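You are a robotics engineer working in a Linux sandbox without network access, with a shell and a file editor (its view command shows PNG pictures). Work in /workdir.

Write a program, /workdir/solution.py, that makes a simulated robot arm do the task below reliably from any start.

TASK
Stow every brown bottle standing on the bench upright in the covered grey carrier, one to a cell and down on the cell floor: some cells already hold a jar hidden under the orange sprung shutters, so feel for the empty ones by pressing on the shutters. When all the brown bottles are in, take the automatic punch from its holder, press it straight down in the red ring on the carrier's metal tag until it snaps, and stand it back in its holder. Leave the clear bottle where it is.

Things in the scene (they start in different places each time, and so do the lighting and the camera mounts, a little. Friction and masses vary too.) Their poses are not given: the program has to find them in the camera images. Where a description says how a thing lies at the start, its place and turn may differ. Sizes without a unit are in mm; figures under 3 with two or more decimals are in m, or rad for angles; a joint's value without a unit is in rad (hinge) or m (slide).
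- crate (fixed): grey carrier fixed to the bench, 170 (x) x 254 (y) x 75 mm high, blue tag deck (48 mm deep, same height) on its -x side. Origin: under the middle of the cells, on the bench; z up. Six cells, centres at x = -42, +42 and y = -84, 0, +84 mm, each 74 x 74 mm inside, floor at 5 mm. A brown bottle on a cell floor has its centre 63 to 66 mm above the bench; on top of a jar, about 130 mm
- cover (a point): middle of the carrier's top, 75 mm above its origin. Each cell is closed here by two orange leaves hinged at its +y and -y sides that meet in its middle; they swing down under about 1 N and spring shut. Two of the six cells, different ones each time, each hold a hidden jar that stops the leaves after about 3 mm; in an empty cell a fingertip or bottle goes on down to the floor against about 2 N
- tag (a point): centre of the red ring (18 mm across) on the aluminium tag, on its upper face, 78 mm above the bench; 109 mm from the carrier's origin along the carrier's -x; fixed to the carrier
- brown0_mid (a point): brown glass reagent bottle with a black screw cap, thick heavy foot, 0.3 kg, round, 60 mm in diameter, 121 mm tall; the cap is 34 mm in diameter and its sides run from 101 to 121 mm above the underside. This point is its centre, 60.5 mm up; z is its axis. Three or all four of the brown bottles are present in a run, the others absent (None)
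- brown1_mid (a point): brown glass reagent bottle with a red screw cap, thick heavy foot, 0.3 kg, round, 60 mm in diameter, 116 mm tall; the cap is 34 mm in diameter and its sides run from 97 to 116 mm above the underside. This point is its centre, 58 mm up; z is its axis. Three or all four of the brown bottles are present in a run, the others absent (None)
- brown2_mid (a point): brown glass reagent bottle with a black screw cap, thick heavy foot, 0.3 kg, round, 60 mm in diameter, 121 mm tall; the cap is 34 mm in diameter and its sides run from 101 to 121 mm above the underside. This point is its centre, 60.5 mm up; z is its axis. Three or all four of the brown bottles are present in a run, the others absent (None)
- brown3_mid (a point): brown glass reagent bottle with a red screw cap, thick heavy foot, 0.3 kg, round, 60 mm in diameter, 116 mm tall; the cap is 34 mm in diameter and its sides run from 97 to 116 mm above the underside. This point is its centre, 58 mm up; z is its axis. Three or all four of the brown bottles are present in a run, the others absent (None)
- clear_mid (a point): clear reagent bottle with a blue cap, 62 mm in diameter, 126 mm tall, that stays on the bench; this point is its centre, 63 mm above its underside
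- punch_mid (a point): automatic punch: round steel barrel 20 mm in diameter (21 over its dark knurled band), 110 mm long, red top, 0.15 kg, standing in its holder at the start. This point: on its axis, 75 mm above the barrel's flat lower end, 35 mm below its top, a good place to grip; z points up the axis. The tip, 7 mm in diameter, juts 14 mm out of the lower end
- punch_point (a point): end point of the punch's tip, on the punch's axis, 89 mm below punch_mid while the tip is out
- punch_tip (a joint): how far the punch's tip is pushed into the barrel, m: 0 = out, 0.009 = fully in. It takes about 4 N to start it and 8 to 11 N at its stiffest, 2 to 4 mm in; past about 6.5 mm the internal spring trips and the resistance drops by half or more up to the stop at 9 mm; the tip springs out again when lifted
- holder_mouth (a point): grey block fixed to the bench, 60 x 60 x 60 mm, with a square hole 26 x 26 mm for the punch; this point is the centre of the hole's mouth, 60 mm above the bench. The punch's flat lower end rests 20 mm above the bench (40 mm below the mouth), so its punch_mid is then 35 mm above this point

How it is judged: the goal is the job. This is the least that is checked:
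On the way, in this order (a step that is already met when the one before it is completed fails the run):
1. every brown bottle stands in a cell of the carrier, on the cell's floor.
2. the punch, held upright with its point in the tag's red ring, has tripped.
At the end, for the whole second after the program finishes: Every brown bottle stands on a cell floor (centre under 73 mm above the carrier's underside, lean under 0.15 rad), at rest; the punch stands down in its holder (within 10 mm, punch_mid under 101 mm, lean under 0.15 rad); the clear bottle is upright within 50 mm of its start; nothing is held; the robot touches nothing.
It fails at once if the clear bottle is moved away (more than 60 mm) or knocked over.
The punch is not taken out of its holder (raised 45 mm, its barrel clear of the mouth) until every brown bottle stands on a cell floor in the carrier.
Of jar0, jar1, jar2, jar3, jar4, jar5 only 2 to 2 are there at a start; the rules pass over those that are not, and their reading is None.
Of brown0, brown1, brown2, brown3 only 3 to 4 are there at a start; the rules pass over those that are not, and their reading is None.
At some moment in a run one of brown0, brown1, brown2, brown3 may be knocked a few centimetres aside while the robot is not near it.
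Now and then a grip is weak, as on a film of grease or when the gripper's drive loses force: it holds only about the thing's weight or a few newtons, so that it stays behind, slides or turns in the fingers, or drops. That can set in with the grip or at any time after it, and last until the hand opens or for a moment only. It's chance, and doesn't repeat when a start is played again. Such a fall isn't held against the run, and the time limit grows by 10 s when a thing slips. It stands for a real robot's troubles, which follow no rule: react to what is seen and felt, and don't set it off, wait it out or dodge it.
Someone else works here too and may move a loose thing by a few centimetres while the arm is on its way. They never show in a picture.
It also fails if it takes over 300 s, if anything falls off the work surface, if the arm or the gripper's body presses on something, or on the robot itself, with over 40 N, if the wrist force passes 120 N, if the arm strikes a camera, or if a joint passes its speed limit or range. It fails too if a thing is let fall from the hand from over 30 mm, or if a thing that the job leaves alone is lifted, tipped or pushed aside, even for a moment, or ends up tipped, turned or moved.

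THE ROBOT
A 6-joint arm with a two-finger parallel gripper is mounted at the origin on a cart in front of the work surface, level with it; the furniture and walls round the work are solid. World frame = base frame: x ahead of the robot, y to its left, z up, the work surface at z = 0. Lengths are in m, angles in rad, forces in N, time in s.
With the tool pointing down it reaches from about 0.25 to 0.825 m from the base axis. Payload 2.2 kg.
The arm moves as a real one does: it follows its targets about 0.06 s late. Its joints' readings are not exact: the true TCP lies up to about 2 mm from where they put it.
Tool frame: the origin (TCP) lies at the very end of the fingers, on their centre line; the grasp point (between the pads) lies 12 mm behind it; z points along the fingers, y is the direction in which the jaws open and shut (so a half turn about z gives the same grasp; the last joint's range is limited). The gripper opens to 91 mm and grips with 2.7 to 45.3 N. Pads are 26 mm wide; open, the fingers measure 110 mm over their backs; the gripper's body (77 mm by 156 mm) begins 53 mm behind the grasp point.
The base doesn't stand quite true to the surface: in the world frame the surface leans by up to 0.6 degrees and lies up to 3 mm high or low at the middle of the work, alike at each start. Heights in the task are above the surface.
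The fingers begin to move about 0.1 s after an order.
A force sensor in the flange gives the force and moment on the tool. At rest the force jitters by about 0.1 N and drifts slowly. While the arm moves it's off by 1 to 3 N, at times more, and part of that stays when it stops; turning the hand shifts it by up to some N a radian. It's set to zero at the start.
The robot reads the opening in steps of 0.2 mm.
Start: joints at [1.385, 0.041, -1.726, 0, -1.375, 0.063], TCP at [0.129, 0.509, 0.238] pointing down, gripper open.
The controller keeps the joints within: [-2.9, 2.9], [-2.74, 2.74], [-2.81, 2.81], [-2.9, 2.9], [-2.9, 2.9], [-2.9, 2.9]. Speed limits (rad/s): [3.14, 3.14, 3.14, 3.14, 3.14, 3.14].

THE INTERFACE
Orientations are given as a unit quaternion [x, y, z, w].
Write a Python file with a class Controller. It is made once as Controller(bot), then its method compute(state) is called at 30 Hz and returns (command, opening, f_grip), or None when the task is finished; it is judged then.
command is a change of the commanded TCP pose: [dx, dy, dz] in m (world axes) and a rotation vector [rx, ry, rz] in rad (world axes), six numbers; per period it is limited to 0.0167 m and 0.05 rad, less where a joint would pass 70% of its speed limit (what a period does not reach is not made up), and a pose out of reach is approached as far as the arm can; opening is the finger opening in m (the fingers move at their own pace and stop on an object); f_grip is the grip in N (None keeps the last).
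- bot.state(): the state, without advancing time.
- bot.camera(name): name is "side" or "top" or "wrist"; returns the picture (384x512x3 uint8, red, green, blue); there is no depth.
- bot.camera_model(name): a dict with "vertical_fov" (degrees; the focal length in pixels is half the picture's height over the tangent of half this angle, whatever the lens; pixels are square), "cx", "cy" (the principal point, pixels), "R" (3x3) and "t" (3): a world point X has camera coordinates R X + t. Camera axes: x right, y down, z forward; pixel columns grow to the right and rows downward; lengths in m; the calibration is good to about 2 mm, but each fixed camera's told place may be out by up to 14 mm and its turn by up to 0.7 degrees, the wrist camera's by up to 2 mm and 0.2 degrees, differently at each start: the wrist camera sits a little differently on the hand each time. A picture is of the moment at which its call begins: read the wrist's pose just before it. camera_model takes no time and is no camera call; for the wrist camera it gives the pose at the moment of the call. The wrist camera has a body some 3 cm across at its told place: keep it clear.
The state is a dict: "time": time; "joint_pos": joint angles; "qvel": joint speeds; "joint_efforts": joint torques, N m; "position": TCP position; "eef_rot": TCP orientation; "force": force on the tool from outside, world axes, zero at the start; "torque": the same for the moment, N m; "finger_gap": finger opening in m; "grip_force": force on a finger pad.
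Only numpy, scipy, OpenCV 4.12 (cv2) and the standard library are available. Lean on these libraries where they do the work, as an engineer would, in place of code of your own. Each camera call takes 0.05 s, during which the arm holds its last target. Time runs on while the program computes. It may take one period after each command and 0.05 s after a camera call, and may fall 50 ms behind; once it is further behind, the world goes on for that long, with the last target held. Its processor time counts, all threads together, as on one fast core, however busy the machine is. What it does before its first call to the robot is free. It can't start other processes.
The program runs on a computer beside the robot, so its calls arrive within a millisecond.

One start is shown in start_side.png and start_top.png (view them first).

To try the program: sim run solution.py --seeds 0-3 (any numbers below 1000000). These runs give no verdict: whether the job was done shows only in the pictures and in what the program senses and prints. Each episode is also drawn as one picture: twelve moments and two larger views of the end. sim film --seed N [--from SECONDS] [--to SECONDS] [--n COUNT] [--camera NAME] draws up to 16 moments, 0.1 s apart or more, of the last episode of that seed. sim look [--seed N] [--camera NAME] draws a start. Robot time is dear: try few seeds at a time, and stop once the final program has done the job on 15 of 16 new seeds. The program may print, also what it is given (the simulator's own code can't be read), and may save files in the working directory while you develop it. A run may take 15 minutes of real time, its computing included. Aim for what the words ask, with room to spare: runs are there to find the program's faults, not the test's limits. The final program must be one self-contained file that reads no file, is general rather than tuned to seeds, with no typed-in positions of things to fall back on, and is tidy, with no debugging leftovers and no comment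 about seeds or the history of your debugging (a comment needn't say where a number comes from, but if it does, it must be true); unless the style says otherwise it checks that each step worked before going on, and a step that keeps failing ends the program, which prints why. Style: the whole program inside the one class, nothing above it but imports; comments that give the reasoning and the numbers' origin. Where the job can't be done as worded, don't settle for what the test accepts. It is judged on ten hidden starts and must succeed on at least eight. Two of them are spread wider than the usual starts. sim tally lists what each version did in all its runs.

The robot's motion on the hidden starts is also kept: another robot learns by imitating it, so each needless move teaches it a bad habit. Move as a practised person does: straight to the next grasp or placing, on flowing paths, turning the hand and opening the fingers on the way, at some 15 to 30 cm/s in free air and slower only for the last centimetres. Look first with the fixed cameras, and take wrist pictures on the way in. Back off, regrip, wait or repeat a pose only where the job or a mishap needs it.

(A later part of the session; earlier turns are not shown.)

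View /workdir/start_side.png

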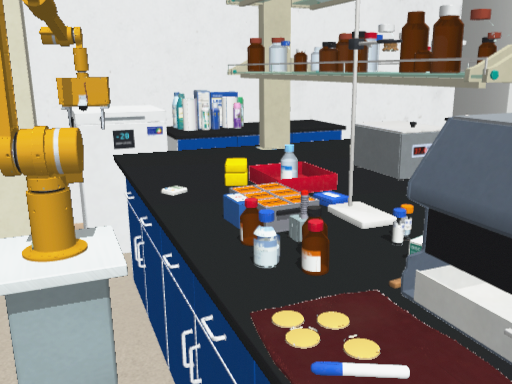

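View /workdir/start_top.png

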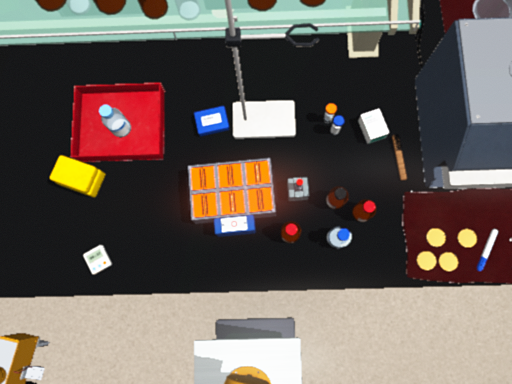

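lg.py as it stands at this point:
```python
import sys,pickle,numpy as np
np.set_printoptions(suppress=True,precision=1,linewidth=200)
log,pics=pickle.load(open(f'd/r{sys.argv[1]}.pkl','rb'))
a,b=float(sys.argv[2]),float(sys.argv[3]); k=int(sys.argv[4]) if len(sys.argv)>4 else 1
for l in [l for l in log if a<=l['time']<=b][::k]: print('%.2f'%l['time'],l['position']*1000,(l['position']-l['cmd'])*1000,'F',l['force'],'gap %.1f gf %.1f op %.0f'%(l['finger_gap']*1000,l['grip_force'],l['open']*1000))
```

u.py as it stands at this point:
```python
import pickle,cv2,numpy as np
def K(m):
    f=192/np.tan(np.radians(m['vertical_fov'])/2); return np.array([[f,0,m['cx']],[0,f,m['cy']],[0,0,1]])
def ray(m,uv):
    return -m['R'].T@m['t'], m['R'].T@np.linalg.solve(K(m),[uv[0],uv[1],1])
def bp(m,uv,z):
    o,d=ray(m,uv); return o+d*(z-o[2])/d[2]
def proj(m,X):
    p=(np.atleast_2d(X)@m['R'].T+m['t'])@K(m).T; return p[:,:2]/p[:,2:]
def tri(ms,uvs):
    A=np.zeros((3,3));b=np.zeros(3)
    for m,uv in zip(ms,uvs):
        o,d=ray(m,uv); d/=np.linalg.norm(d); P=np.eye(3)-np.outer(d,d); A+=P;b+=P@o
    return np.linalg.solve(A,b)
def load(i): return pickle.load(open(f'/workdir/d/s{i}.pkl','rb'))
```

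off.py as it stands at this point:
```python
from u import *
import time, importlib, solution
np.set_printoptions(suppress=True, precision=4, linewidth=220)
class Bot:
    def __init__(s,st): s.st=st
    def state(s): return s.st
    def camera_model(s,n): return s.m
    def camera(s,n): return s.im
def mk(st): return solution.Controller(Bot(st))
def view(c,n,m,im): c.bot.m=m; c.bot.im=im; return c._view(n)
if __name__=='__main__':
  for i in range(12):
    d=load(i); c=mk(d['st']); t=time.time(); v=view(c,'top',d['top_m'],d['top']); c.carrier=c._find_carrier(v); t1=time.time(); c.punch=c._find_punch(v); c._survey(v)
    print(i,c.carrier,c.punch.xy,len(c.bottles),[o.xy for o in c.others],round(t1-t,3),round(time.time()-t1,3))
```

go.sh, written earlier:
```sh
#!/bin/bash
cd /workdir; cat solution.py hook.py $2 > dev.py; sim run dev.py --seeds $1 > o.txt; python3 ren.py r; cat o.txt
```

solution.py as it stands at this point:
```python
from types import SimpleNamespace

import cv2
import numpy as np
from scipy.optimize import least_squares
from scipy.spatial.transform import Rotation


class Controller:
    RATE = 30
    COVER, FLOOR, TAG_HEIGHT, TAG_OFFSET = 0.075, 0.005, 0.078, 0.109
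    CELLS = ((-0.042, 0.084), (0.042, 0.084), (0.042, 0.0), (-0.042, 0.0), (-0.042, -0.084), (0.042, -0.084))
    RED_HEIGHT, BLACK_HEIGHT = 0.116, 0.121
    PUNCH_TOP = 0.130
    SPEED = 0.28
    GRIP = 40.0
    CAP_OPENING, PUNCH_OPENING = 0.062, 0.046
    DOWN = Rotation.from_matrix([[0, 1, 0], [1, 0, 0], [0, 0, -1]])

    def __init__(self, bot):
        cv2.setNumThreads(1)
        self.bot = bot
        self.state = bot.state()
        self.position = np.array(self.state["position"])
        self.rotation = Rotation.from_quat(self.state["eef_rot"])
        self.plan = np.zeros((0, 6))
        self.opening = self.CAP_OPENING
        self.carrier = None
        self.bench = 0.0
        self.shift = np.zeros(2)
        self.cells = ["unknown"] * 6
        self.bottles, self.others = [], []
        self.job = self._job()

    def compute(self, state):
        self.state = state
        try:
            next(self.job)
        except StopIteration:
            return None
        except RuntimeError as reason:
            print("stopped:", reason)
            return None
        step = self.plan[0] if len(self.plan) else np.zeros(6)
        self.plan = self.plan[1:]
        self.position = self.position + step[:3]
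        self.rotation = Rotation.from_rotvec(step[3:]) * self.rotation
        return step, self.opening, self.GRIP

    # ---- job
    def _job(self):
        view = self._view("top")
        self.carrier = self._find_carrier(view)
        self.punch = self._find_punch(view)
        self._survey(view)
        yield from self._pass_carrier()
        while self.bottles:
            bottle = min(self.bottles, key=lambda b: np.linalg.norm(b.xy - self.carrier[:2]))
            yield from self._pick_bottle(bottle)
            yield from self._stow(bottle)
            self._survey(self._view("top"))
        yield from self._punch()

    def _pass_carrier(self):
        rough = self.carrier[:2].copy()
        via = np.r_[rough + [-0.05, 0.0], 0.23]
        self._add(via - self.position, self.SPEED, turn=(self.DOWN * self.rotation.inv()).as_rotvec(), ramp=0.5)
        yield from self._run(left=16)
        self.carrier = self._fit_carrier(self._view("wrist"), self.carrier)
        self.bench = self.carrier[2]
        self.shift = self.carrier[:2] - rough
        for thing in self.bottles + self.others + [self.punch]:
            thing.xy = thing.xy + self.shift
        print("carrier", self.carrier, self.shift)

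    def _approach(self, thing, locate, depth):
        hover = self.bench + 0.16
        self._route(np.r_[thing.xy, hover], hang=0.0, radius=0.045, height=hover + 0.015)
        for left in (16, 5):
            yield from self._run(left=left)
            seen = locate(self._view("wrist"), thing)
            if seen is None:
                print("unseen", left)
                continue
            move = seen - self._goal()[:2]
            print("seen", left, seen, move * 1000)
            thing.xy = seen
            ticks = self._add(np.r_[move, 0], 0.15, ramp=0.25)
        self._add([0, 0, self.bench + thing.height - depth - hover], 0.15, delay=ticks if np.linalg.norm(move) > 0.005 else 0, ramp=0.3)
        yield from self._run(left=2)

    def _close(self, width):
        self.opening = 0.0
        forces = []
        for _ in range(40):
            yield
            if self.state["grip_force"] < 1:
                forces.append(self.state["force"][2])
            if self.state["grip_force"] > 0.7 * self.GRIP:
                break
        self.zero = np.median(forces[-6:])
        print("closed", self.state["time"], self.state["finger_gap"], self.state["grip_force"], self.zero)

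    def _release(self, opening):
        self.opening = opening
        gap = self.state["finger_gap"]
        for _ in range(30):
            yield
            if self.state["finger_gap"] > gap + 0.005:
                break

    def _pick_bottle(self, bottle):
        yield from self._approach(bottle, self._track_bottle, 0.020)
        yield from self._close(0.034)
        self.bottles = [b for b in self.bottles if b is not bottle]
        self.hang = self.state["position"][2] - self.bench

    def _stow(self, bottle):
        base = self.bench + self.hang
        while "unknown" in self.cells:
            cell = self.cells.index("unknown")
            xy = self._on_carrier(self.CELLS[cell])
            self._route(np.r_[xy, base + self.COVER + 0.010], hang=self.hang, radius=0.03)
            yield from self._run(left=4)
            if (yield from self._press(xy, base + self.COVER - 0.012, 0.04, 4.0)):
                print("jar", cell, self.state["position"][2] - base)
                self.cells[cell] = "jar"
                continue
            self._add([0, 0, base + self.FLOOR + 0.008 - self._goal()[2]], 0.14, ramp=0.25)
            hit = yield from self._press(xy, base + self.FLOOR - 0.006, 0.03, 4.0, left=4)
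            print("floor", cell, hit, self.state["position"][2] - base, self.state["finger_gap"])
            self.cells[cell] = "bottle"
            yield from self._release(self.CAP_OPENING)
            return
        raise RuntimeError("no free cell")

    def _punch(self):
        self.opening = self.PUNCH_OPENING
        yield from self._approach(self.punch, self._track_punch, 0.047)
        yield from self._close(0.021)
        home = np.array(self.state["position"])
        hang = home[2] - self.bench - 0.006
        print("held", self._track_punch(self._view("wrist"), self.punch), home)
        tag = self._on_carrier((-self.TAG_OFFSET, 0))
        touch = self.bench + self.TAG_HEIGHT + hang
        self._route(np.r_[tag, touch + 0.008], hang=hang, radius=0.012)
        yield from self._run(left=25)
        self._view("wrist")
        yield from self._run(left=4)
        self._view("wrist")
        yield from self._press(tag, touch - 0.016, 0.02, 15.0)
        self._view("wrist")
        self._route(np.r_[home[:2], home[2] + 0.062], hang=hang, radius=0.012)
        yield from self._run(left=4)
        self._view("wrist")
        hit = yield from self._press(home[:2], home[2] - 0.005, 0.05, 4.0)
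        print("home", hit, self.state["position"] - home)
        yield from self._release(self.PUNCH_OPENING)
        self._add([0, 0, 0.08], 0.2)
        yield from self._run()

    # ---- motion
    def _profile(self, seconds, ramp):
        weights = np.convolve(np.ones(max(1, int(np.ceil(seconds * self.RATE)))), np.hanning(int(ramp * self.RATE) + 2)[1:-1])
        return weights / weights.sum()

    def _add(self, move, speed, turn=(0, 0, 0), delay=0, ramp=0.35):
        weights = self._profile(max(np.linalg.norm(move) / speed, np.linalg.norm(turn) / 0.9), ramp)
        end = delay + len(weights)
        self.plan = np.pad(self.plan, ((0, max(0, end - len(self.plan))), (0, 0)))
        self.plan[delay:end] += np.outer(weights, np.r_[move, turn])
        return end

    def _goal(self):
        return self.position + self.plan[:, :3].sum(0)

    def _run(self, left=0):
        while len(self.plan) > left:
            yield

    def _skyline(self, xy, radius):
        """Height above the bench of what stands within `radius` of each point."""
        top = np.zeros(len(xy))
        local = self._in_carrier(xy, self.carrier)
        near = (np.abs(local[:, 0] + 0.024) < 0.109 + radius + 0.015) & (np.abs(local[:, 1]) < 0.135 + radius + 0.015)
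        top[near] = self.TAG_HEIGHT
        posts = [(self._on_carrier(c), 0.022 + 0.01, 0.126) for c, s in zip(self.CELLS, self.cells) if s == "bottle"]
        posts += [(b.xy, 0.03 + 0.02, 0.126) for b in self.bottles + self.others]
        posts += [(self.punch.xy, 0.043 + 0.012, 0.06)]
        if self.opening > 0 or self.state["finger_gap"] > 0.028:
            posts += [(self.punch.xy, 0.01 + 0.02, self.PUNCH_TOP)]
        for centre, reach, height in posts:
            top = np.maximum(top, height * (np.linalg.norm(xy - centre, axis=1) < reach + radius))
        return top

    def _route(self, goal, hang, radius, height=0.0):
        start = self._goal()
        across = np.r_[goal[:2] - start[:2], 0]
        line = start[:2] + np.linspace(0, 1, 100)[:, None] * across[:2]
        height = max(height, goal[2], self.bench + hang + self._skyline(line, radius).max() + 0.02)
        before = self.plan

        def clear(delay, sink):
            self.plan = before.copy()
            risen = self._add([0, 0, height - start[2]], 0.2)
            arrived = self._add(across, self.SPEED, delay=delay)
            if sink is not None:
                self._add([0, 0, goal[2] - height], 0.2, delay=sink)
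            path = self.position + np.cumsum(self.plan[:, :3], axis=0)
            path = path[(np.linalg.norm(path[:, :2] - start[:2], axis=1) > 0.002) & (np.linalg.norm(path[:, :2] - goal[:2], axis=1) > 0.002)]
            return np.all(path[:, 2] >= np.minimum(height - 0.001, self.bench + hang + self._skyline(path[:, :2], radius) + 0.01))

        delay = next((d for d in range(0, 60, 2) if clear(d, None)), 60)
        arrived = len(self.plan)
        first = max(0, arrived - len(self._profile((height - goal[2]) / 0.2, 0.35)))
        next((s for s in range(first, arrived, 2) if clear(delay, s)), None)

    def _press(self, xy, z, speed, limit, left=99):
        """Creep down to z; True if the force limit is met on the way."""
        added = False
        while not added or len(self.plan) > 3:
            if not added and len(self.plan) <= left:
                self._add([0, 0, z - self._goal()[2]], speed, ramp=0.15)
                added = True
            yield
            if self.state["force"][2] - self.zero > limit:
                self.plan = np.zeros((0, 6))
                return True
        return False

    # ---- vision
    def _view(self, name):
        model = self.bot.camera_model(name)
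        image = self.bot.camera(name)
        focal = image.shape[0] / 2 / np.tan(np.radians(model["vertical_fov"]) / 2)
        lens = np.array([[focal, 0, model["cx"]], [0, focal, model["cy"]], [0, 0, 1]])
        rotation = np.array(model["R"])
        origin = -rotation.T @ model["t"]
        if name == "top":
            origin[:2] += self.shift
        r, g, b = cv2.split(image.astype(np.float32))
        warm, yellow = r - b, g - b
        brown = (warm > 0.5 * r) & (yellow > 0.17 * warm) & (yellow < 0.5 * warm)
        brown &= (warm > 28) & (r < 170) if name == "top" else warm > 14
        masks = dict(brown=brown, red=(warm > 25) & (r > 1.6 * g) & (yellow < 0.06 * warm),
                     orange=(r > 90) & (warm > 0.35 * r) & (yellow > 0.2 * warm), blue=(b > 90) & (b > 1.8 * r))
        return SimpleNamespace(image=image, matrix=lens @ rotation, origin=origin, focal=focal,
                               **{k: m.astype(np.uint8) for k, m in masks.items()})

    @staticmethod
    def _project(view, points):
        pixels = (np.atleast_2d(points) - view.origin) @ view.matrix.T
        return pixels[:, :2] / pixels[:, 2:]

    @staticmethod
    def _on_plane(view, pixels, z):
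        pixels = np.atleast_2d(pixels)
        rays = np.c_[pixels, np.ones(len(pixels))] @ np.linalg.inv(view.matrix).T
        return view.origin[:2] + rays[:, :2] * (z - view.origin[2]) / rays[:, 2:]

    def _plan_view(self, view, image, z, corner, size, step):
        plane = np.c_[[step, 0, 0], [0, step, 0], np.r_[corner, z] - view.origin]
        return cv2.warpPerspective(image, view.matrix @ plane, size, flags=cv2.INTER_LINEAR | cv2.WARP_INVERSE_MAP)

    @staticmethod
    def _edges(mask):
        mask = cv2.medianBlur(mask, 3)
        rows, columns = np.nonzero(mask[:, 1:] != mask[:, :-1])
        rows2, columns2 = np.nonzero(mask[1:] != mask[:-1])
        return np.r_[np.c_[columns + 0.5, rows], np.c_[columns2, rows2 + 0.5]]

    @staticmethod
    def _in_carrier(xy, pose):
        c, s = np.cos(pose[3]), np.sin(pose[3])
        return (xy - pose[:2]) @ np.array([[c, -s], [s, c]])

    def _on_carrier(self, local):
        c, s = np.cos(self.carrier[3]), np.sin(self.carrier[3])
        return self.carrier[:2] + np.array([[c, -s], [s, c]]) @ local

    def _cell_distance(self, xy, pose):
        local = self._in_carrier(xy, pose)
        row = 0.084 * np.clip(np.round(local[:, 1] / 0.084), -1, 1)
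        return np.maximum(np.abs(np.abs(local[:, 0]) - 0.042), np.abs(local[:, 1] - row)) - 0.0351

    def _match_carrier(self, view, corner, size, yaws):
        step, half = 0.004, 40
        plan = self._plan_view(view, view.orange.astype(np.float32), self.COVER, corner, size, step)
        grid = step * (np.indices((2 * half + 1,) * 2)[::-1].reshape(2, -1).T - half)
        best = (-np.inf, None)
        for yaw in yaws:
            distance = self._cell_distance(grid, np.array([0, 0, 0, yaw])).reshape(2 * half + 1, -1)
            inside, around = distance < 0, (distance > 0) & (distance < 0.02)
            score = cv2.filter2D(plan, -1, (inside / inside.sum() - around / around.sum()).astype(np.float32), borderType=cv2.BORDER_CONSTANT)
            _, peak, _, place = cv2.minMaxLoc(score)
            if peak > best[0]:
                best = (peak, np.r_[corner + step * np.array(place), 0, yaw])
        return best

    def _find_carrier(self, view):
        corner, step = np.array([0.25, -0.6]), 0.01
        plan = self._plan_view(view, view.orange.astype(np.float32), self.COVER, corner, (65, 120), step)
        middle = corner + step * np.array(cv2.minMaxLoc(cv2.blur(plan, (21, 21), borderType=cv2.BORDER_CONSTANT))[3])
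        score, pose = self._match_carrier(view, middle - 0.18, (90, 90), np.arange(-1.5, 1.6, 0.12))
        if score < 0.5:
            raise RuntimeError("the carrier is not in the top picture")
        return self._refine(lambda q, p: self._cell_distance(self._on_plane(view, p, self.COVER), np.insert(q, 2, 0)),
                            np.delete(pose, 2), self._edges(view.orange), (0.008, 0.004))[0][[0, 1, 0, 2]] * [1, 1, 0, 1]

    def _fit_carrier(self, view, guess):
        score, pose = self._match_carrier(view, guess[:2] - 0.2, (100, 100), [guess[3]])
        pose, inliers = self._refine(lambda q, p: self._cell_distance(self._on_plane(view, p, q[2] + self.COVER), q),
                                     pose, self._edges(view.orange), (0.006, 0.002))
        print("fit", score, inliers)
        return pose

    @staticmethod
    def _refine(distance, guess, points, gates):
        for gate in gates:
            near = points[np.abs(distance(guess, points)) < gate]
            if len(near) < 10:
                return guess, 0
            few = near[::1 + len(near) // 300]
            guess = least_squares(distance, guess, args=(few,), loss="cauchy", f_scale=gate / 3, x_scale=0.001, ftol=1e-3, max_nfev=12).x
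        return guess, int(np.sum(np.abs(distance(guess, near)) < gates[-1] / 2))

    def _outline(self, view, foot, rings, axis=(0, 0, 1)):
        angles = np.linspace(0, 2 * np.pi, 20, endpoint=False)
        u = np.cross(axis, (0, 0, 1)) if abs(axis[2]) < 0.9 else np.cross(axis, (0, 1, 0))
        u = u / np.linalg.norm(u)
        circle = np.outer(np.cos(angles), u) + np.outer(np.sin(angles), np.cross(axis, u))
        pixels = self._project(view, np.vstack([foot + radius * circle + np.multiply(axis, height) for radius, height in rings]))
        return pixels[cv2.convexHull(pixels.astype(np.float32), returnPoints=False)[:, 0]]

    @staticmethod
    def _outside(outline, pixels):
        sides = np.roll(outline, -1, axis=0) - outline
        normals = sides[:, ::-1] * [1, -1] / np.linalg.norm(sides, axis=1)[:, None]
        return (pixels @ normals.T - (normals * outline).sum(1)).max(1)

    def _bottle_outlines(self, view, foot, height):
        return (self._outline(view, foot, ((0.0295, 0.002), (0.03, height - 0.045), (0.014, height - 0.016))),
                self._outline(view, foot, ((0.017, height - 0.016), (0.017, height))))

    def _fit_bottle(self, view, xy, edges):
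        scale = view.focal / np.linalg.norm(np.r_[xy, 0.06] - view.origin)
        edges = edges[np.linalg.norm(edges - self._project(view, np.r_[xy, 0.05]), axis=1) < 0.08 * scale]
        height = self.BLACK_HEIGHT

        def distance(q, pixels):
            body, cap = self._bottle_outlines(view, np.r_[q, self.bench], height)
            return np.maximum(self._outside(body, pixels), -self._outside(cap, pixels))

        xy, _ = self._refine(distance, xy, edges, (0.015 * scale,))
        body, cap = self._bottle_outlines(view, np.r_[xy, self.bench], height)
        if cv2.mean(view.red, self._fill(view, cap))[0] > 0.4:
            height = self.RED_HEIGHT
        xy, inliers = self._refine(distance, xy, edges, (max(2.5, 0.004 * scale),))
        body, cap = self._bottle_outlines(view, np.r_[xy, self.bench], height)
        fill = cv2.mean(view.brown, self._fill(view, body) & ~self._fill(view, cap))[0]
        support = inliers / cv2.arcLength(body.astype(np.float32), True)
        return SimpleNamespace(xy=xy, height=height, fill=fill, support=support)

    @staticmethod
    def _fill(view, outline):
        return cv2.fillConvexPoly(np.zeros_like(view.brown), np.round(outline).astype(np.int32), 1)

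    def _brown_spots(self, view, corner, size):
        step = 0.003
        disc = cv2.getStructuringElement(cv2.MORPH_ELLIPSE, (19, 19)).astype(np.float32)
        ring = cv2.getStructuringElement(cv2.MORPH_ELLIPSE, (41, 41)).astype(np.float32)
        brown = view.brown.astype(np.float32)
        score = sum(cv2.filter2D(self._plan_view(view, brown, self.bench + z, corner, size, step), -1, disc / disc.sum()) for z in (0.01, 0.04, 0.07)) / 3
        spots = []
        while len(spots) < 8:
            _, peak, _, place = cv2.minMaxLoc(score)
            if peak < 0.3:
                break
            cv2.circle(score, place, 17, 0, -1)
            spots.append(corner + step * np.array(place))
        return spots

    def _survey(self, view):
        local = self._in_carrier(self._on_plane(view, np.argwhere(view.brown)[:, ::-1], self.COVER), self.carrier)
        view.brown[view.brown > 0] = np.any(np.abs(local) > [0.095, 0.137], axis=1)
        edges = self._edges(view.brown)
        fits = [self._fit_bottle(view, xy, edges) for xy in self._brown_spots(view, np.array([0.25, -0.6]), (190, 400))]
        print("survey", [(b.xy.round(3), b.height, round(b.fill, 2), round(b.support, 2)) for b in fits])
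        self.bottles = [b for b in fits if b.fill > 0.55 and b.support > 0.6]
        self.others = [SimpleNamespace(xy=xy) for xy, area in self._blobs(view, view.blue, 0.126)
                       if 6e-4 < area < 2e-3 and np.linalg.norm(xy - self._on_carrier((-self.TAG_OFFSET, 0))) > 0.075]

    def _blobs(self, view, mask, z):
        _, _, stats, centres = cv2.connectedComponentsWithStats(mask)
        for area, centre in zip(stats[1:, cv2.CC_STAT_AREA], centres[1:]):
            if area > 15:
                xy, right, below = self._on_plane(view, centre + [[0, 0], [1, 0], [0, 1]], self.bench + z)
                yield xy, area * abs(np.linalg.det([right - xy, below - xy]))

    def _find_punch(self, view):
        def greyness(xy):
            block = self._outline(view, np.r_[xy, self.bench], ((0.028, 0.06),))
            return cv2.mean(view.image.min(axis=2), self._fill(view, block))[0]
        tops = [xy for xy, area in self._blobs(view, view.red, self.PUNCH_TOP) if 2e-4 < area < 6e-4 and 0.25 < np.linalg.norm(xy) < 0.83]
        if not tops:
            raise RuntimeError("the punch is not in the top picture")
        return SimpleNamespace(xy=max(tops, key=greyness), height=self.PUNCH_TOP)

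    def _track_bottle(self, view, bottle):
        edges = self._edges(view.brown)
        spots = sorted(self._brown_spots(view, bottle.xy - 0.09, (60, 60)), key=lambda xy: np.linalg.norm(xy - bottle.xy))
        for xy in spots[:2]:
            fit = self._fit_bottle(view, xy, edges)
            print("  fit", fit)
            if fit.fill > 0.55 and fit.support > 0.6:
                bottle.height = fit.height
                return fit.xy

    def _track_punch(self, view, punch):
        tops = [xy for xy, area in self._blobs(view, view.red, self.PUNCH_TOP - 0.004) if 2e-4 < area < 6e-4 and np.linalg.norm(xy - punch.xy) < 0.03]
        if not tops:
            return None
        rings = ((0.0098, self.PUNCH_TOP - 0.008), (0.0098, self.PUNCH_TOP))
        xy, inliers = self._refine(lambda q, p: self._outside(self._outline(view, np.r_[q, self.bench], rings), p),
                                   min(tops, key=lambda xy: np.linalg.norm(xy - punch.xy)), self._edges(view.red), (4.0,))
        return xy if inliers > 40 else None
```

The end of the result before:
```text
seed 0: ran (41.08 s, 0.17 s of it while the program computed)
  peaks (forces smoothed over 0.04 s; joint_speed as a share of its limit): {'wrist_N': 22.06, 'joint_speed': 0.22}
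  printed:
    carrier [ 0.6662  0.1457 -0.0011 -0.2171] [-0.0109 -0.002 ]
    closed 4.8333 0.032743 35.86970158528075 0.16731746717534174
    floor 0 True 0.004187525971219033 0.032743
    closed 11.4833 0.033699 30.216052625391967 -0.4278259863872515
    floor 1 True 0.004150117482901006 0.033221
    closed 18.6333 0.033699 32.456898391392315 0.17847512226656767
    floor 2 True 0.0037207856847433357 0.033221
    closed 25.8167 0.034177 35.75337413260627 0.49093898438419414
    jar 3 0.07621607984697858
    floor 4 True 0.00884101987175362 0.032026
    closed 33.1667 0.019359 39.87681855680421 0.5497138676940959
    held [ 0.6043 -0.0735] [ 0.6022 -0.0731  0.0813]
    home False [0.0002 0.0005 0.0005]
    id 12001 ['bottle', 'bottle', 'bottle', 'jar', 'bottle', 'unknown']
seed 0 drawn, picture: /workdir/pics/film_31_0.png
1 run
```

```bash
cd /workdir; python3 lg.py 0 25.8 28.6 2; python3 - <<'E'
from u import *
ims=[]
for s in [0,1]:
    log,pics=pickle.load(open(f'd/r{s}.pkl','rb'))
    ims+=[cv2.resize(p[3][90:360,90:330,::-1],None,fx=1.35,fy=1.35,interpolation=cv2.INTER_CUBIC) for p in pics[-6:]]
cv2.imwrite('a.png',np.vstack([np.hstack(ims[:6]),np.hstack(ims[6:])]))
E
```

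View /workdir/a.png

```text
25.82 [ 603.  -367.5   94.4] [-0.5  0.1 -0.5] F [-1.4 -0.2 -2.1] gap 34.2 gf 35.8 op 0
25.88 [ 603.1 -367.4   94.3] [-0.5  0.2 -1.1] F [-1.7  0.3 -2.3] gap 33.9 gf 35.6 op 0
25.95 [ 603.2 -367.3   94.3] [-0.4  0.3 -4.3] F [-1.6  0.2 -2. ] gap 33.9 gf 35.5 op 0
26.02 [ 602.7 -366.8   95.4] [ -0.9   0.1 -10.9] F [-1.  -0.3 -3.3] gap 33.9 gf 35.5 op 0
26.08 [ 600.  -364.1  101.2] [ -3.8  -1.7 -16.5] F [-2.6 -1.1 -3.9] gap 33.9 gf 35.4 op 0
26.15 [ 599.7 -358.6  113.5] [ -4.5  -7.  -17.1] F [-2.2 -2.  -5.4] gap 33.9 gf 35.4 op 0
26.22 [ 603.7 -348.6  131.5] [ -1.2 -13.2 -12.1] F [-2.4 -0.6 -4.2] gap 33.9 gf 35.6 op 0
26.28 [ 607.5 -332.9  149. ] [  1.8 -15.7  -7.6] F [-1.7 -0.1 -2.4] gap 33.9 gf 35.6 op 0
26.35 [ 608.8 -313.8  163.4] [  2.4 -15.   -6.2] F [-1.  -1.5 -3.2] gap 33.9 gf 35.5 op 0
26.42 [ 609.4 -294.6  176.4] [  2.3 -14.   -6.3] F [-0.8 -1.  -3.1] gap 33.9 gf 35.5 op 0
26.48 [ 610.1 -275.7  189.2] [  2.2 -13.5  -6.4] F [-1.5  0.4 -2.5] gap 33.9 gf 35.5 op 0
26.55 [ 610.9 -257.2  202.2] [  2.2 -13.3  -6.4] F [-1.4  0.3 -4. ] gap 33.9 gf 35.5 op 0
26.62 [ 611.7 -238.7  215.3] [  2.2 -13.2  -6.2] F [-2.9  0.5 -3. ] gap 33.9 gf 35.5 op 0
26.68 [ 612.4 -220.4  228.1] [  2.3 -13.1  -4.8] F [-2.3  0.9 -2.5] gap 33.9 gf 35.6 op 0
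26.75 [ 613.5 -202.   239.4] [  2.6 -13.1  -1.3] F [-1.7 -1.3 -2.8] gap 33.9 gf 35.6 op 0
26.82 [ 614.7 -183.7  246.7] [  3.  -13.1   2.9] F [-3.4 -0.6 -1.8] gap 33.9 gf 35.6 op 0
26.88 [ 615.6 -165.3  249.4] [  3.1 -13.    5. ] F [-2.5  0.1 -2.6] gap 33.9 gf 35.6 op 0
26.95 [ 615.5 -146.7  249. ] [  2.3 -12.8   4.6] F [-2.2 -0.1 -3.2] gap 33.9 gf 35.5 op 0
27.02 [ 615.3 -128.2  248.2] [  1.3 -12.6   3.8] F [-1.5 -1.2 -2.9] gap 33.9 gf 35.5 op 0
27.08 [ 615.5 -109.7  247.8] [  0.7 -12.4   3.4] F [-0.7 -0.7 -3.3] gap 33.9 gf 35.5 op 0
27.15 [615.8 -91.3 247.8] [  0.3 -12.4   3.4] F [-1. -1. -3.] gap 33.9 gf 35.5 op 0
27.22 [616.3 -73.  247.8] [  0.  -12.3   3.5] F [-1.8  0.1 -3.4] gap 33.9 gf 35.5 op 0
27.28 [616.8 -54.6 247.9] [ -0.2 -12.3   3.5] F [-0.4 -0.1 -4.3] gap 33.9 gf 35.5 op 0
27.35 [617.8 -36.3 247.9] [  0.  -12.3   3.5] F [-1.6  0.5 -3.7] gap 33.9 gf 35.5 op 0
27.42 [618.5 -17.9 247.9] [ -0.  -12.3   3.5] F [-1.9 -0.2 -2.6] gap 33.9 gf 35.5 op 0
27.48 [619.    0.4 247.8] [ -0.3 -12.3   3.4] F [-1.   0.3 -3.7] gap 32.0 gf 40.0 op 0
27.55 [618.6  18.6 247.7] [ -1.4 -12.4   3.3] F [-2.2  0.7 -5.5] gap 32.0 gf 40.0 op 0
27.62 [618.1  36.8 247.1] [ -2.8 -12.5   2.9] F [-1.7  0.4 -2.7] gap 32.0 gf 40.0 op 0
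27.68 [618.1  55.  246.2] [ -3.5 -12.7   3.5] F [-2.4 -0.6 -4.5] gap 32.0 gf 40.0 op 0
27.75 [618.3  73.1 244.4] [ -4.1 -12.9   7. ] F [-2.8 -0.4 -1. ] gap 32.0 gf 40.0 op 0
27.82 [619.6  91.4 238.8] [ -3.5 -12.9  11.2] F [-1.3  0.6 -2.3] gap 32.0 gf 40.0 op 0
27.88 [621.7 110.  230. ] [ -2.2 -12.5  14.9] F [-1.9 -0.3 -2.8] gap 32.0 gf 40.0 op 0
27.95 [624.1 128.4 219.4] [ -0.4 -10.3  17.2] F [-1.9 -0.8 -2.4] gap 32.0 gf 40.0 op 0
28.02 [625.7 144.1 207.5] [ 0.7 -5.3 16.7] F [-0.2  1.8 -2.8] gap 32.0 gf 40.0 op 0
28.08 [625.9 153.9 195.4] [ 0.8 -0.  12.3] F [-0.5  1.6 -3.1] gap 32.0 gf 40.0 op 0
28.15 [625.3 157.  186.2] [0.1 2.3 7.1] F [-1.   1.4 -5.4] gap 32.0 gf 40.0 op 0
28.22 [624.9 156.9 181. ] [-0.3  2.1  4.9] F [-2.5  0.4 -3.6] gap 32.0 gf 40.0 op 0
28.28 [625.  156.9 178.1] [-0.2  2.2  4.6] F [-2.2  0.5 -2.7] gap 32.0 gf 40.0 op 0
28.35 [625.2 156.9 175.6] [0.  2.2 4.6] F [-1.4  0.4 -2.7] gap 32.0 gf 40.0 op 0
28.42 [625.2 157.  172.7] [0.1 2.2 4.3] F [-2.2  0.4 -2.1] gap 32.0 gf 40.0 op 0
28.48 [625.3 156.6 170.6] [0.1 1.9 4.8] F [-3.9 -1.2 10.2] gap 32.0 gf 40.1 op 0
28.55 [625.6 156.1 170.5] [0.4 1.4 4.2] F [-5.1 -0.9 12.1] gap 32.0 gf 40.2 op 0
```

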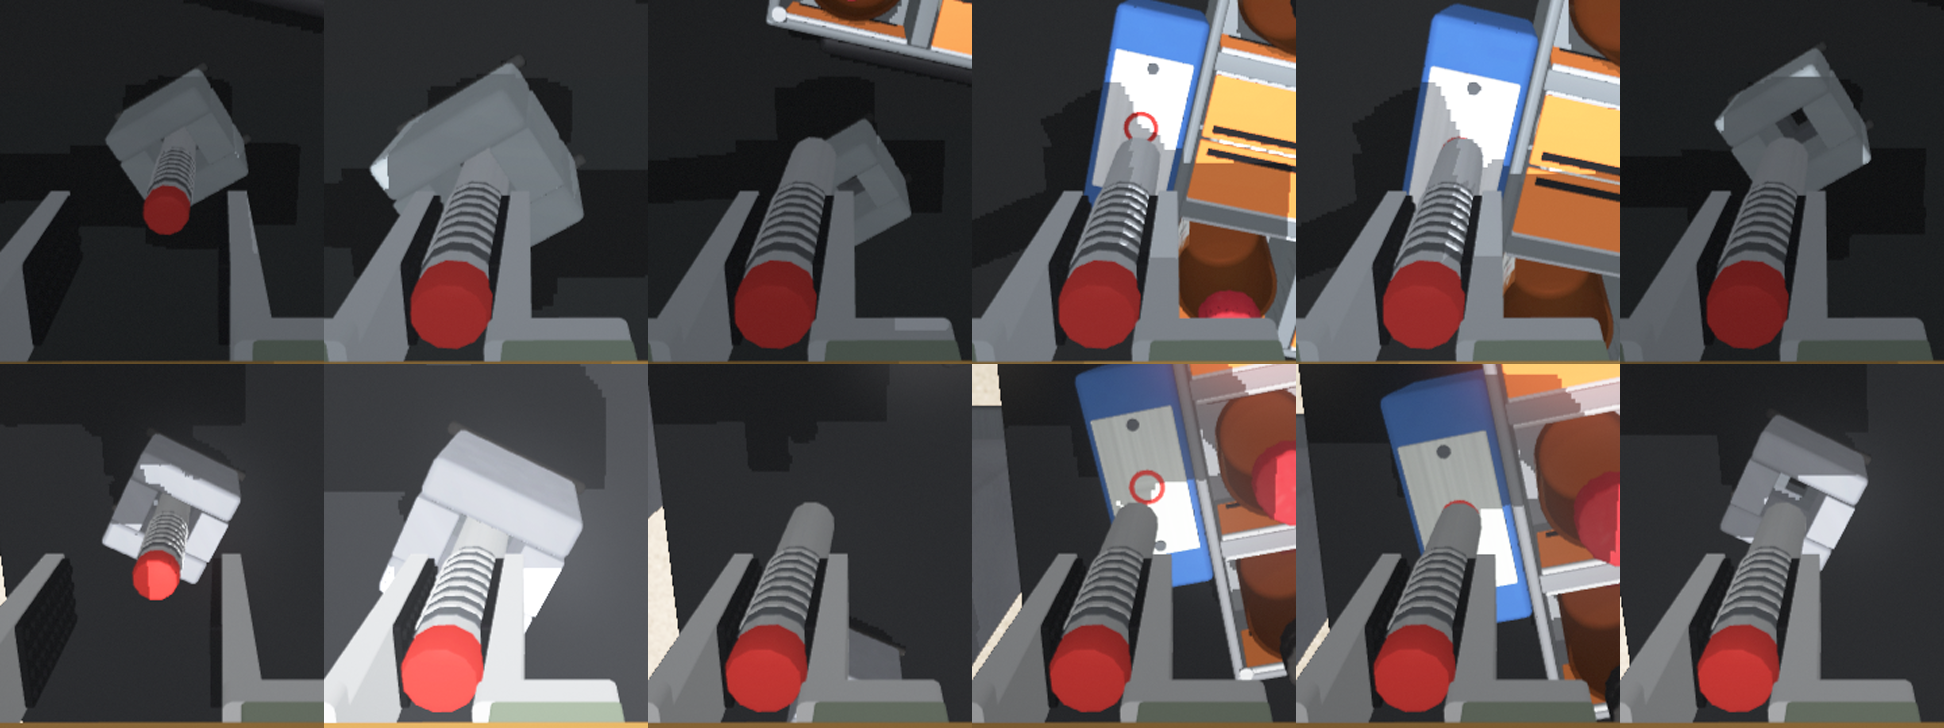

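```bash
cd /workdir; python3 - <<'E'
s=open('solution.py').read()
s=s.replace("self._track_bottle, 0.020","self._track_bottle, 0.015")
s=s.replace("""        return SimpleNamespace(image=image, matrix=lens @ rotation, origin=origin, focal=focal,
                               **{k: m.astype(np.uint8) for k, m in masks.items()})
""","""        view = SimpleNamespace(image=image, matrix=lens @ rotation, origin=origin, focal=focal,
                               **{k: m.astype(np.uint8) for k, m in masks.items()})
        view.open = np.ones_like(view.brown)
        if name == "wrist":
            half = state["finger_gap"] / 2
            parts = [[(x * w, side * (half + y), -z) for x in (-1, 1) for w, y, z in
                      ((0.012, -0.001, -0.002), (0.012, 0.008, -0.002), (0.016, -0.001, 0.058), (0.016, 0.024, 0.058))] for side in (-1, 1)]
            parts.append([(x, y, -0.054) for x in (-0.02, 0.019) for y in (-0.08, 0.08)])
            for part in parts:
                corners = self._project(view, state["position"] + Rotation.from_quat(state["eef_rot"]).apply(part))
                cv2.fillConvexPoly(view.open, cv2.convexHull(np.round(corners).astype(np.int32)), 0)
        return view
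""")
s=s.replace("""        model = self.bot.camera_model(name)
""","""        state, model = self.bot.state(), self.bot.camera_model(name)
""")
open('solution.py','w').write(s)
E
python3 - <<'E'
from off import *
log,pics=pickle.load(open('d/r1.pkl','rb')); p0=pickle.load(open('d/p10.pkl','rb'))[1]
ims=[]
for n,m,st,im in [pics[2],pics[3],pics[-3],p0[39],p0[38],pics[-6]]:
    c=mk(st); v=view(c,n,m,im); o=im.copy(); o[v.open==0,2]=160; ims.append(o[:,:,::-1])
cv2.imwrite('a.png',np.vstack([np.hstack(ims[:3]),np.hstack(ims[3:])]))
E
```

View /workdir/a.png

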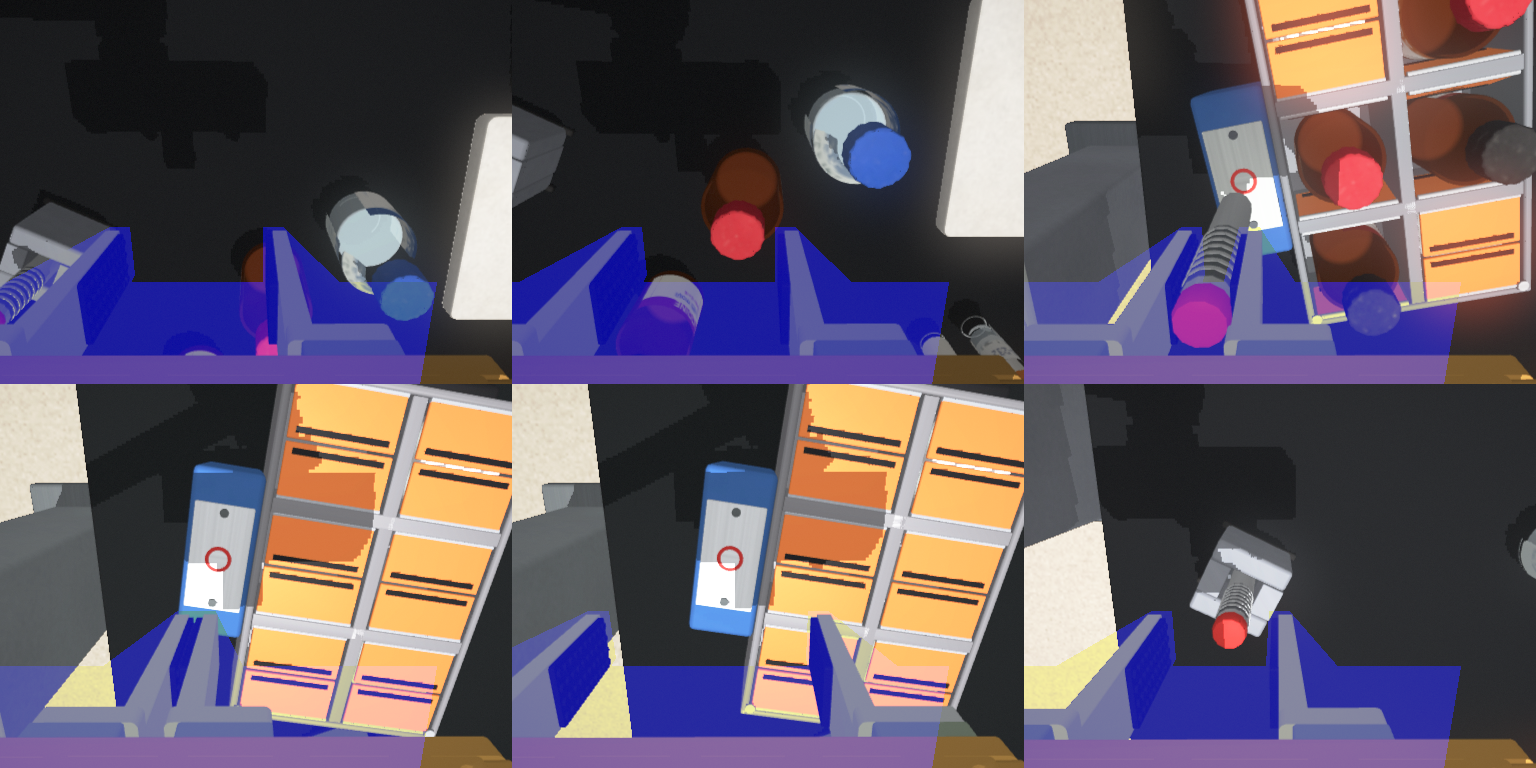

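```bash
cd /workdir; python3 - <<'E'
s=open('solution.py').read()
def rep(a,b):
    global s
    assert a in s,a
    s=s.replace(a,b)
rep("""            parts.append([(x, y, -0.054) for x in (-0.02, 0.019) for y in (-0.08, 0.08)])
""","""            view.open[320:] = 0
""")
rep("""    def _edges(mask):
        mask = cv2.medianBlur(mask, 3)
        rows, columns = np.nonzero(mask[:, 1:] != mask[:, :-1])
        rows2, columns2 = np.nonzero(mask[1:] != mask[:-1])
""","""    def _edges(view, mask):
        mask = cv2.medianBlur(mask, 3)
        rows, columns = np.nonzero((mask[:, 1:] != mask[:, :-1]) & view.open[:, 1:])
        rows2, columns2 = np.nonzero((mask[1:] != mask[:-1]) & view.open[1:])
""")
s=s.replace("self._edges(view.","self._edges(view, view.")
rep("""        body, cap = self._bottle_outlines(view, np.r_[xy, self.bench], height)
        fill = cv2.mean(view.brown, self._fill(view, body) & ~self._fill(view, cap))[0]
        support = inliers / cv2.arcLength(body.astype(np.float32), True)
        return SimpleNamespace(xy=xy, height=height, fill=fill, support=support)
""","""        body, cap = self._bottle_outlines(view, np.r_[xy, self.bench], height)
        glass = self._fill(view, body) & ~self._fill(view, cap)
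        fill = cv2.mean(view.brown, glass & view.open)[0]
        support = inliers / cv2.arcLength(body.astype(np.float32), True)
        return SimpleNamespace(xy=xy, height=height, fill=fill, support=support, shown=cv2.mean(view.open, glass)[0])
""")
rep("""        if cv2.mean(view.red, self._fill(view, cap))[0] > 0.4:
            height = self.RED_HEIGHT
""","""        cap = self._fill(view, cap) & view.open
        if cap.sum() > 2e-4 * scale ** 2:
            height = self.RED_HEIGHT if cv2.mean(view.red, cap)[0] > 0.4 else self.BLACK_HEIGHT
""")
rep("def _fit_bottle(self, view, xy, edges):","def _fit_bottle(self, view, xy, edges, height=BLACK_HEIGHT):")
rep("        height = self.BLACK_HEIGHT\n\n","\n")
rep("fit = self._fit_bottle(view, xy, edges)\n","fit = self._fit_bottle(view, xy, edges, bottle.height)\n")
rep("for left in (16, 5):","for left in (12, 3):")
rep("""            yield from self._pick_bottle(bottle)
            yield from self._stow(bottle)
""","""            try:
                yield from self._pick_bottle(bottle)
                yield from self._stow(bottle)
            except LookupError:
                print("LOST", self.state["time"], self.state["position"])
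                self.plan = np.zeros((0, 6))
                self.opening = self.CAP_OPENING
                self._route(np.r_[self.position[:2], 0.26], 0, 0.04)
                yield from self._run()
                self._view("wrist")
                self._route(np.r_[self.carrier[:2] + [-0.1, 0.25], 0.26], 0, 0.04)
                yield from self._run()
                self._view("side")
""")
rep("""        try:
            next(self.job)
""","""        try:
            if self.holding and state["finger_gap"] < self.holding - 0.007:
                self.holding = 0
                self.job.throw(LookupError("lost"))
            else:
                next(self.job)
""")
rep("        self.carrier = None\n","        self.carrier = None\n        self.holding = 0\n")
rep("        self.zero = np.median(forces[-6:])\n","        self.zero = np.median(forces[-6:])\n        self.holding = width\n")
rep("        self.opening = opening\n","        self.opening, self.holding = opening, 0\n")
rep("""        added = False
""","""        added = False
        trim = np.zeros(2)
""")
rep("""                added = True
""","""                added = True
            if added and left == 99 and not self.plan[0, :2].any() and np.linalg.norm(trim) < 0.003:
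                nudge = 0.15 * (xy - self.state["position"][:2])
                trim += nudge
                self.plan[0, :2] += nudge
""")
rep("0.012, 0.04, 4.0","0.012, 0.035, 4.0")
open('solution.py','w').write(s)
E
./go.sh 2-9 | grep -v -e "^ *fit" -e survey | cut -c1-230 | grep -v -e 'seen 12' -e printed
```

```text
seed 2: ran (46.33 s, 0.25 s of it while the program computed)
  peaks (forces smoothed over 0.04 s; joint_speed as a share of its limit): {'wrist_N': 32.18, 'joint_speed': 0.3}; upsets: ['brown0 was moved 19 mm at 4.0 s']
    carrier [ 0.5257  0.192  -0.0013 -0.1866] [-0.0119 -0.0104]
    seen 3 [ 0.5625 -0.1348] [0.6233 0.1132]
    closed 4.5333 0.032026 40.00318016813253 0.7523225356757248
    floor 0 True 0.004355299415323283 0.032026
    seen 3 [ 0.6258 -0.2118] [-1.8461  7.5202]
    closed 11.8833 0.032265 39.950847098007216 0.07947333793393943
    floor 1 True 0.004041465527752169 0.032265
    seen 3 [ 0.6075 -0.3157] [0.6189 1.1673]
    closed 19.8 0.032265 40.013021107940006 -0.05314226099461415
    floor 2 True 0.0038413749727380653 0.032265
    seen 3 [ 0.3661 -0.3892] [0.8654 0.2133]
    closed 27.55 0.032265 39.83661164850673 0.13524676992716167
    jar 3 0.07131762175368539
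    jar 4 0.07141661590705639
    floor 5 True 0.0035169059613997244 0.032265
    seen 3 [ 0.4446 -0.1729] [0.8213 0.3184]
    closed 37.3 0.01912 39.975763949914835 0.32348283440639003
    held None [ 0.4439 -0.1722  0.0811]
    home False [0.     0.0001 0.0004]
    id 65407 ['bottle', 'bottle', 'bottle', 'jar', 'jar', 'bottle']
seed 3: ran (43.23 s, 0.18 s of it while the program computed)
  peaks (forces smoothed over 0.04 s; joint_speed as a share of its limit): {'wrist_N': 30.41, 'joint_speed': 0.26}; upsets: ['brown0 was moved 25 mm at 4.2 s', 'brown3 knocked at 36.8 s']
    carrier [ 0.6118  0.1703 -0.001   0.0307] [-0.0016  0.0074]
    seen 3 [ 0.6841 -0.1632] [0.8335 1.0567]
    closed 4.7833 0.032026 39.977525223734744 0.07709554221142968
    floor 0 True 0.004351434691611228 0.032026
    seen 3 [ 0.4673 -0.1466] [0.6818 1.2987]
    closed 12.1 0.032026 39.99998421820628 -0.7369129737039588
    jar 1 0.07231164500673201
    floor 2 True 0.004269917641397253 0.032026
    seen 3 [ 0.5479 -0.2566] [0.8604 0.655 ]
    closed 20.7167 0.032026 39.98893174670197 -0.5564742508544056
    jar 3 0.0720306828112906
    floor 4 True 0.004201540723478989 0.032026
    seen 3 [ 0.5288 -0.3841] [0.2036 0.1266]
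    closed 29.2 0.032504 40.012516075573785 -0.5071812047005437
    floor 5 True 0.003644414444070862 0.032265
    seen 3 [ 0.5008 -0.0315] [1.0081 2.9274]
    closed 35.5833 0.01912 39.96709486702457 -0.02838656951455524
    held None [ 0.5001 -0.031   0.0815]
    home False [-0.      0.      0.0004]
    id 63586 ['bottle', 'jar', 'bottle', 'jar', 'bottle', 'bottle']
seed 4: ran (36.33 s, 0.17 s of it while the program computed)
  peaks (forces smoothed over 0.04 s; joint_speed as a share of its limit): {'wrist_N': 30.62, 'joint_speed': 0.27}
    carrier [ 0.6856  0.1936 -0.0033 -0.1888] [ 0.0101 -0.0012]
    seen 3 [ 0.5578 -0.1466] [0.2857 0.161 ]
    closed 4.8333 0.032265 39.32991037233023 0.3698296806618623
    floor 0 True 0.00413073116787914 0.032265
    seen 3 [ 0.4904 -0.2227] [0.4775 0.4062]
    closed 12.05 0.032265 39.286514589777966 0.3294290551277895
    jar 1 0.07178457406179987
    floor 2 True 0.0038570756450321403 0.032265
    seen 3 [ 0.4641 -0.3742] [ 0.8025 -0.0141]
    closed 21.3 0.032504 38.87200317985844 0.5140004990423519
    floor 3 True 0.003506473058184023 0.032504
    seen 3 [ 0.4947 -0.0246] [ 1.4663 -1.8043]
    closed 28.3167 0.01912 39.97159188991645 0.017834607440546036
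    held None [ 0.494  -0.0242  0.0793]
    home False [-0.     -0.0003  0.0004]
    id 79342 ['bottle', 'jar', 'bottle', 'bottle', 'unknown', 'unknown']
seed 5: ran (35.52 s, 0.18 s of it while the program computed)
  peaks (forces smoothed over 0.04 s; joint_speed as a share of its limit): {'wrist_N': 13.02, 'joint_speed': 0.3}
    carrier [ 0.6655  0.2598 -0.0026 -0.1018] [0.0007 0.0034]
    seen 3 [ 0.7007 -0.0182] [0.1942 0.1477]
    closed 4.55 0.032265 39.99533283524215 0.41997459853114993
    jar 0 0.07238151994806855
    floor 1 True 0.004379207396095319 0.032265
    seen 3 [ 0.6236 -0.1874] [1.0625 0.0361]
    closed 12.8 0.032504 39.73285208422006 0.2348838750344581
    floor 2 True 0.01137442773233488 0.032026
    seen 3 [ 0.532  -0.2557] [1.6843 0.818 ]
    closed 19.6833 0.032026 38.588237907752045 0.4564257371472281
    floor 3 True 0.003975897801996128 0.032026
    seen 3 [ 0.6202 -0.336 ] [0.6914 0.9098]
    closed 27.4333 0.032026 39.705515152191126 0.05923342797471742
    jar 4 0.0719733570922366
    floor 5 True 0.0037380174638688285 0.032026
    unseen 3
    Traceback (most recent call last):
      File "/workdir/dev.py", line 478, in compute
        try: out=super().compute(st)
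                 ~~~~~~~~~~~~~~~^^^^
      File "/workdir/dev.py", line 43, in compute
        next(self.job)
        ~~~~^^^^^^^^^^
      File "/workdir/dev.py", line 78, in _job
        yield from self._punch()
      File "/workdir/dev.py", line 156, in _punch
        yield from self._approach(self.punch, self._track_punch, 0.047)
      File "/workdir/dev.py", line 105, in _approach
        self._add([0, 0, self.bench + thing.height - depth - hover], 0.15, delay=ticks if np.linalg.norm(move) > 0.005 else 0, ramp=0.3)
                                                                                                         ^^^^
    UnboundLocalError: cannot access local variable 'move' where it is not associated with a value
    
    id 50645 ['jar', 'bottle', 'bottle', 'bottle', 'jar', 'bottle']
seed 6: ran (38.5 s, 0.18 s of it while the program computed)
  peaks (forces smoothed over 0.04 s; joint_speed as a share of its limit): {'wrist_N': 33.89, 'joint_speed': 0.31}; upsets: ['brown0 knocked at 21.8 s']
    carrier [ 0.5315  0.1398 -0.0004 -0.0601] [0.001  0.0011]
    seen 3 [ 0.56   -0.1027] [0.8765 1.8408]
    closed 4.2833 0.032265 39.86139351873135 -0.022834765176915087
    floor 0 True 0.004419050239301323 0.032026
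    seen 3 [ 0.6997 -0.0391] [0.4379 0.1132]
    closed 10.5667 0.032026 40.01476174715208 0.8227606517372035
    floor 1 True 0.004589723777612159 0.032026
    seen 3 [ 0.5964 -0.1911] [0.9744 0.2386]
    closed 16.8167 0.032265 40.00917529553419 0.18415159982127077
    floor 2 True 0.004358522970262721 0.032265
    seen 3 [ 0.5671 -0.275 ] [ 0.7959 -0.0848]
    closed 23.2333 0.032265 39.99325713484723 0.8785218841706244
    jar 3 0.07229842201274465
    floor 4 True 0.004197880603885276 0.032265
    seen 3 [ 0.4343 -0.114 ] [0.5554 0.1571]
    closed 30.4833 0.019359 39.93281090981327 0.5243719684552895
    held None [ 0.4336 -0.1133  0.0822]
    home False [-0.0001 -0.0003  0.0004]
    id 63971 ['bottle', 'bottle', 'bottle', 'jar', 'bottle', 'unknown']
seed 7: ran (37.32 s, 0.25 s of it while the program computed)
  peaks (forces smoothed over 0.04 s; joint_speed as a share of its limit): {'wrist_N': 28.17, 'joint_speed': 0.25}; upsets: ['brown2 knocked at 33.3 s']
    carrier [ 0.6159  0.1144 -0.0005 -0.125 ] [-0.0041 -0.0028]
    seen 3 [ 0.4889 -0.25  ] [0.7965 0.5611]
    closed 5.0833 0.032265 40.01165110785223 0.9180747074159055
    floor 0 True 0.005738082579860651 0.031787
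    seen 3 [ 0.585  -0.2748] [0.4731 0.1499]
    closed 12.5667 0.032026 40.01116110452131 0.3614186348495089
    jar 1 0.0722092399809016
    floor 2 True 0.004012881877410737 0.032026
    seen 3 [ 0.383  -0.4224] [0.4165 0.613 ]
    closed 21.45 0.032265 39.97740029300613 0.43555300542941255
    jar 3 0.07464372137502849
    floor 4 True 0.007092460662845149 0.032026
    seen 3 [ 0.5101 -0.147 ] [ 0.3822 -0.0928]
    closed 29.1667 0.01912 40.01342489384115 0.09013568124824342
    held None [ 0.5094 -0.1463  0.0818]
    home False [-0.      0.      0.0004]
    id 18243 ['bottle', 'jar', 'bottle', 'jar', 'bottle', 'unknown']
seed 8: ran (34.78 s, 0.15 s of it while the program computed)
  peaks (forces smoothed over 0.04 s; joint_speed as a share of its limit): {'wrist_N': 34.19, 'joint_speed': 0.31}; upsets: ['brown0 was moved 16 mm at 3.0 s', 'brown3 knocked at 18.4 s']
    carrier [ 0.6508  0.1507 -0.0011  0.1202] [-0.0017  0.004 ]
    seen 3 [ 0.5674 -0.0464] [ 9.0598 13.0275]
    closed 4.7167 0.032026 39.91717963304836 0.43679905006444486
    jar 0 0.07233434956076404
    floor 1 True 0.004380771075428877 0.032026
    seen 3 [ 0.6463 -0.2417] [0.3671 0.6917]
    closed 12.8667 0.032026 39.9771896558741 0.1762830148672746
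    jar 2 0.07199846921516899
    floor 3 True 0.004098706513233644 0.032026
    seen 3 [ 0.536  -0.3413] [0.8298 0.3798]
    closed 21.05 0.032265 40.01340976898064 0.2208602159392502
    floor 4 True 0.00393852614561932 0.032265
    seen 3 [0.4492 0.0198] [ 1.2473 -0.3869]
    closed 27.5 0.01912 40.012855511158705 0.11773611285479174
    held None [0.4489 0.0203 0.0822]
    home False [ 0.     -0.0003  0.0005]
    id 57491 ['jar', 'bottle', 'jar', 'bottle', 'bottle', 'unknown']
seed 9: ran (52.23 s, 0.17 s of it while the program computed)
  peaks (forces smoothed over 0.04 s; joint_speed as a share of its limit): {'wrist_N': 23.23, 'joint_speed': 0.28}; upsets: ['brown0 was moved 22 mm at 4.2 s', 'brown3 knocked at 43.2 s']
    carrier [ 0.5945  0.1848 -0.0016  0.1165] [-0.014  -0.0075]
    seen 3 [ 0.531  -0.1597] [ 0.4183 -0.2036]
    closed 4.7667 0.032026 39.92980046328057 -0.09061056620229617
    floor 0 True 0.0042263854351790725 0.032026
    seen 3 [ 0.3942 -0.255 ] [0.6495 0.0532]
    closed 12.2167 0.032265 40.026817654797924 -0.6372921610532418
    jar 1 0.0710574177220905
    floor 2 True 0.003803293749172182 0.032265
    seen 3 [ 0.642  -0.3163] [0.7383 0.5734]
    closed 21.2333 0.032026 40.001650471369885 -0.1448695713852621
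    floor 3 True 0.0039312790602885755 0.032026
    seen 3 [ 0.4838 -0.3189] [1.2338 1.2248]
    closed 28.8167 0.032504 39.74164545184067 -0.269283207334999
    LOST 29.15 [ 0.4814 -0.3096  0.125 ]
    seen 3 [ 0.4827 -0.3161] [0.8293 0.6048]
    closed 37.1667 0.032026 39.6832601345136 -0.10048760998129445
    jar 4 0.07185104156533573
    floor 5 True 0.003843055327548639 0.032026
    seen 3 [ 0.5919 -0.0336] [1.067  0.6667]
    closed 44.4167 0.019359 39.89012038568035 -0.707445808507531
    held None [ 0.5912 -0.0328  0.0807]
    home False [-0.      0.0005  0.0004]
    id 91986 ['bottle', 'jar', 'bottle', 'bottle', 'jar', 'bottle']
seed 2 drawn, picture: /workdir/pics/film_39_2.png
seed 3 drawn, picture: /workdir/pics/film_39_3.png
seed 4 drawn, picture: /workdir/pics/film_39_4.png
seed 5 drawn, picture: /workdir/pics/film_39_5.png
seed 6 drawn, picture: /workdir/pics/film_39_6.png
seed 7 drawn, picture: /workdir/pics/film_39_7.png
seed 8 drawn, picture: /workdir/pics/film_39_8.png
seed 9 drawn, picture: /workdir/pics/film_39_9.png
8 run
```

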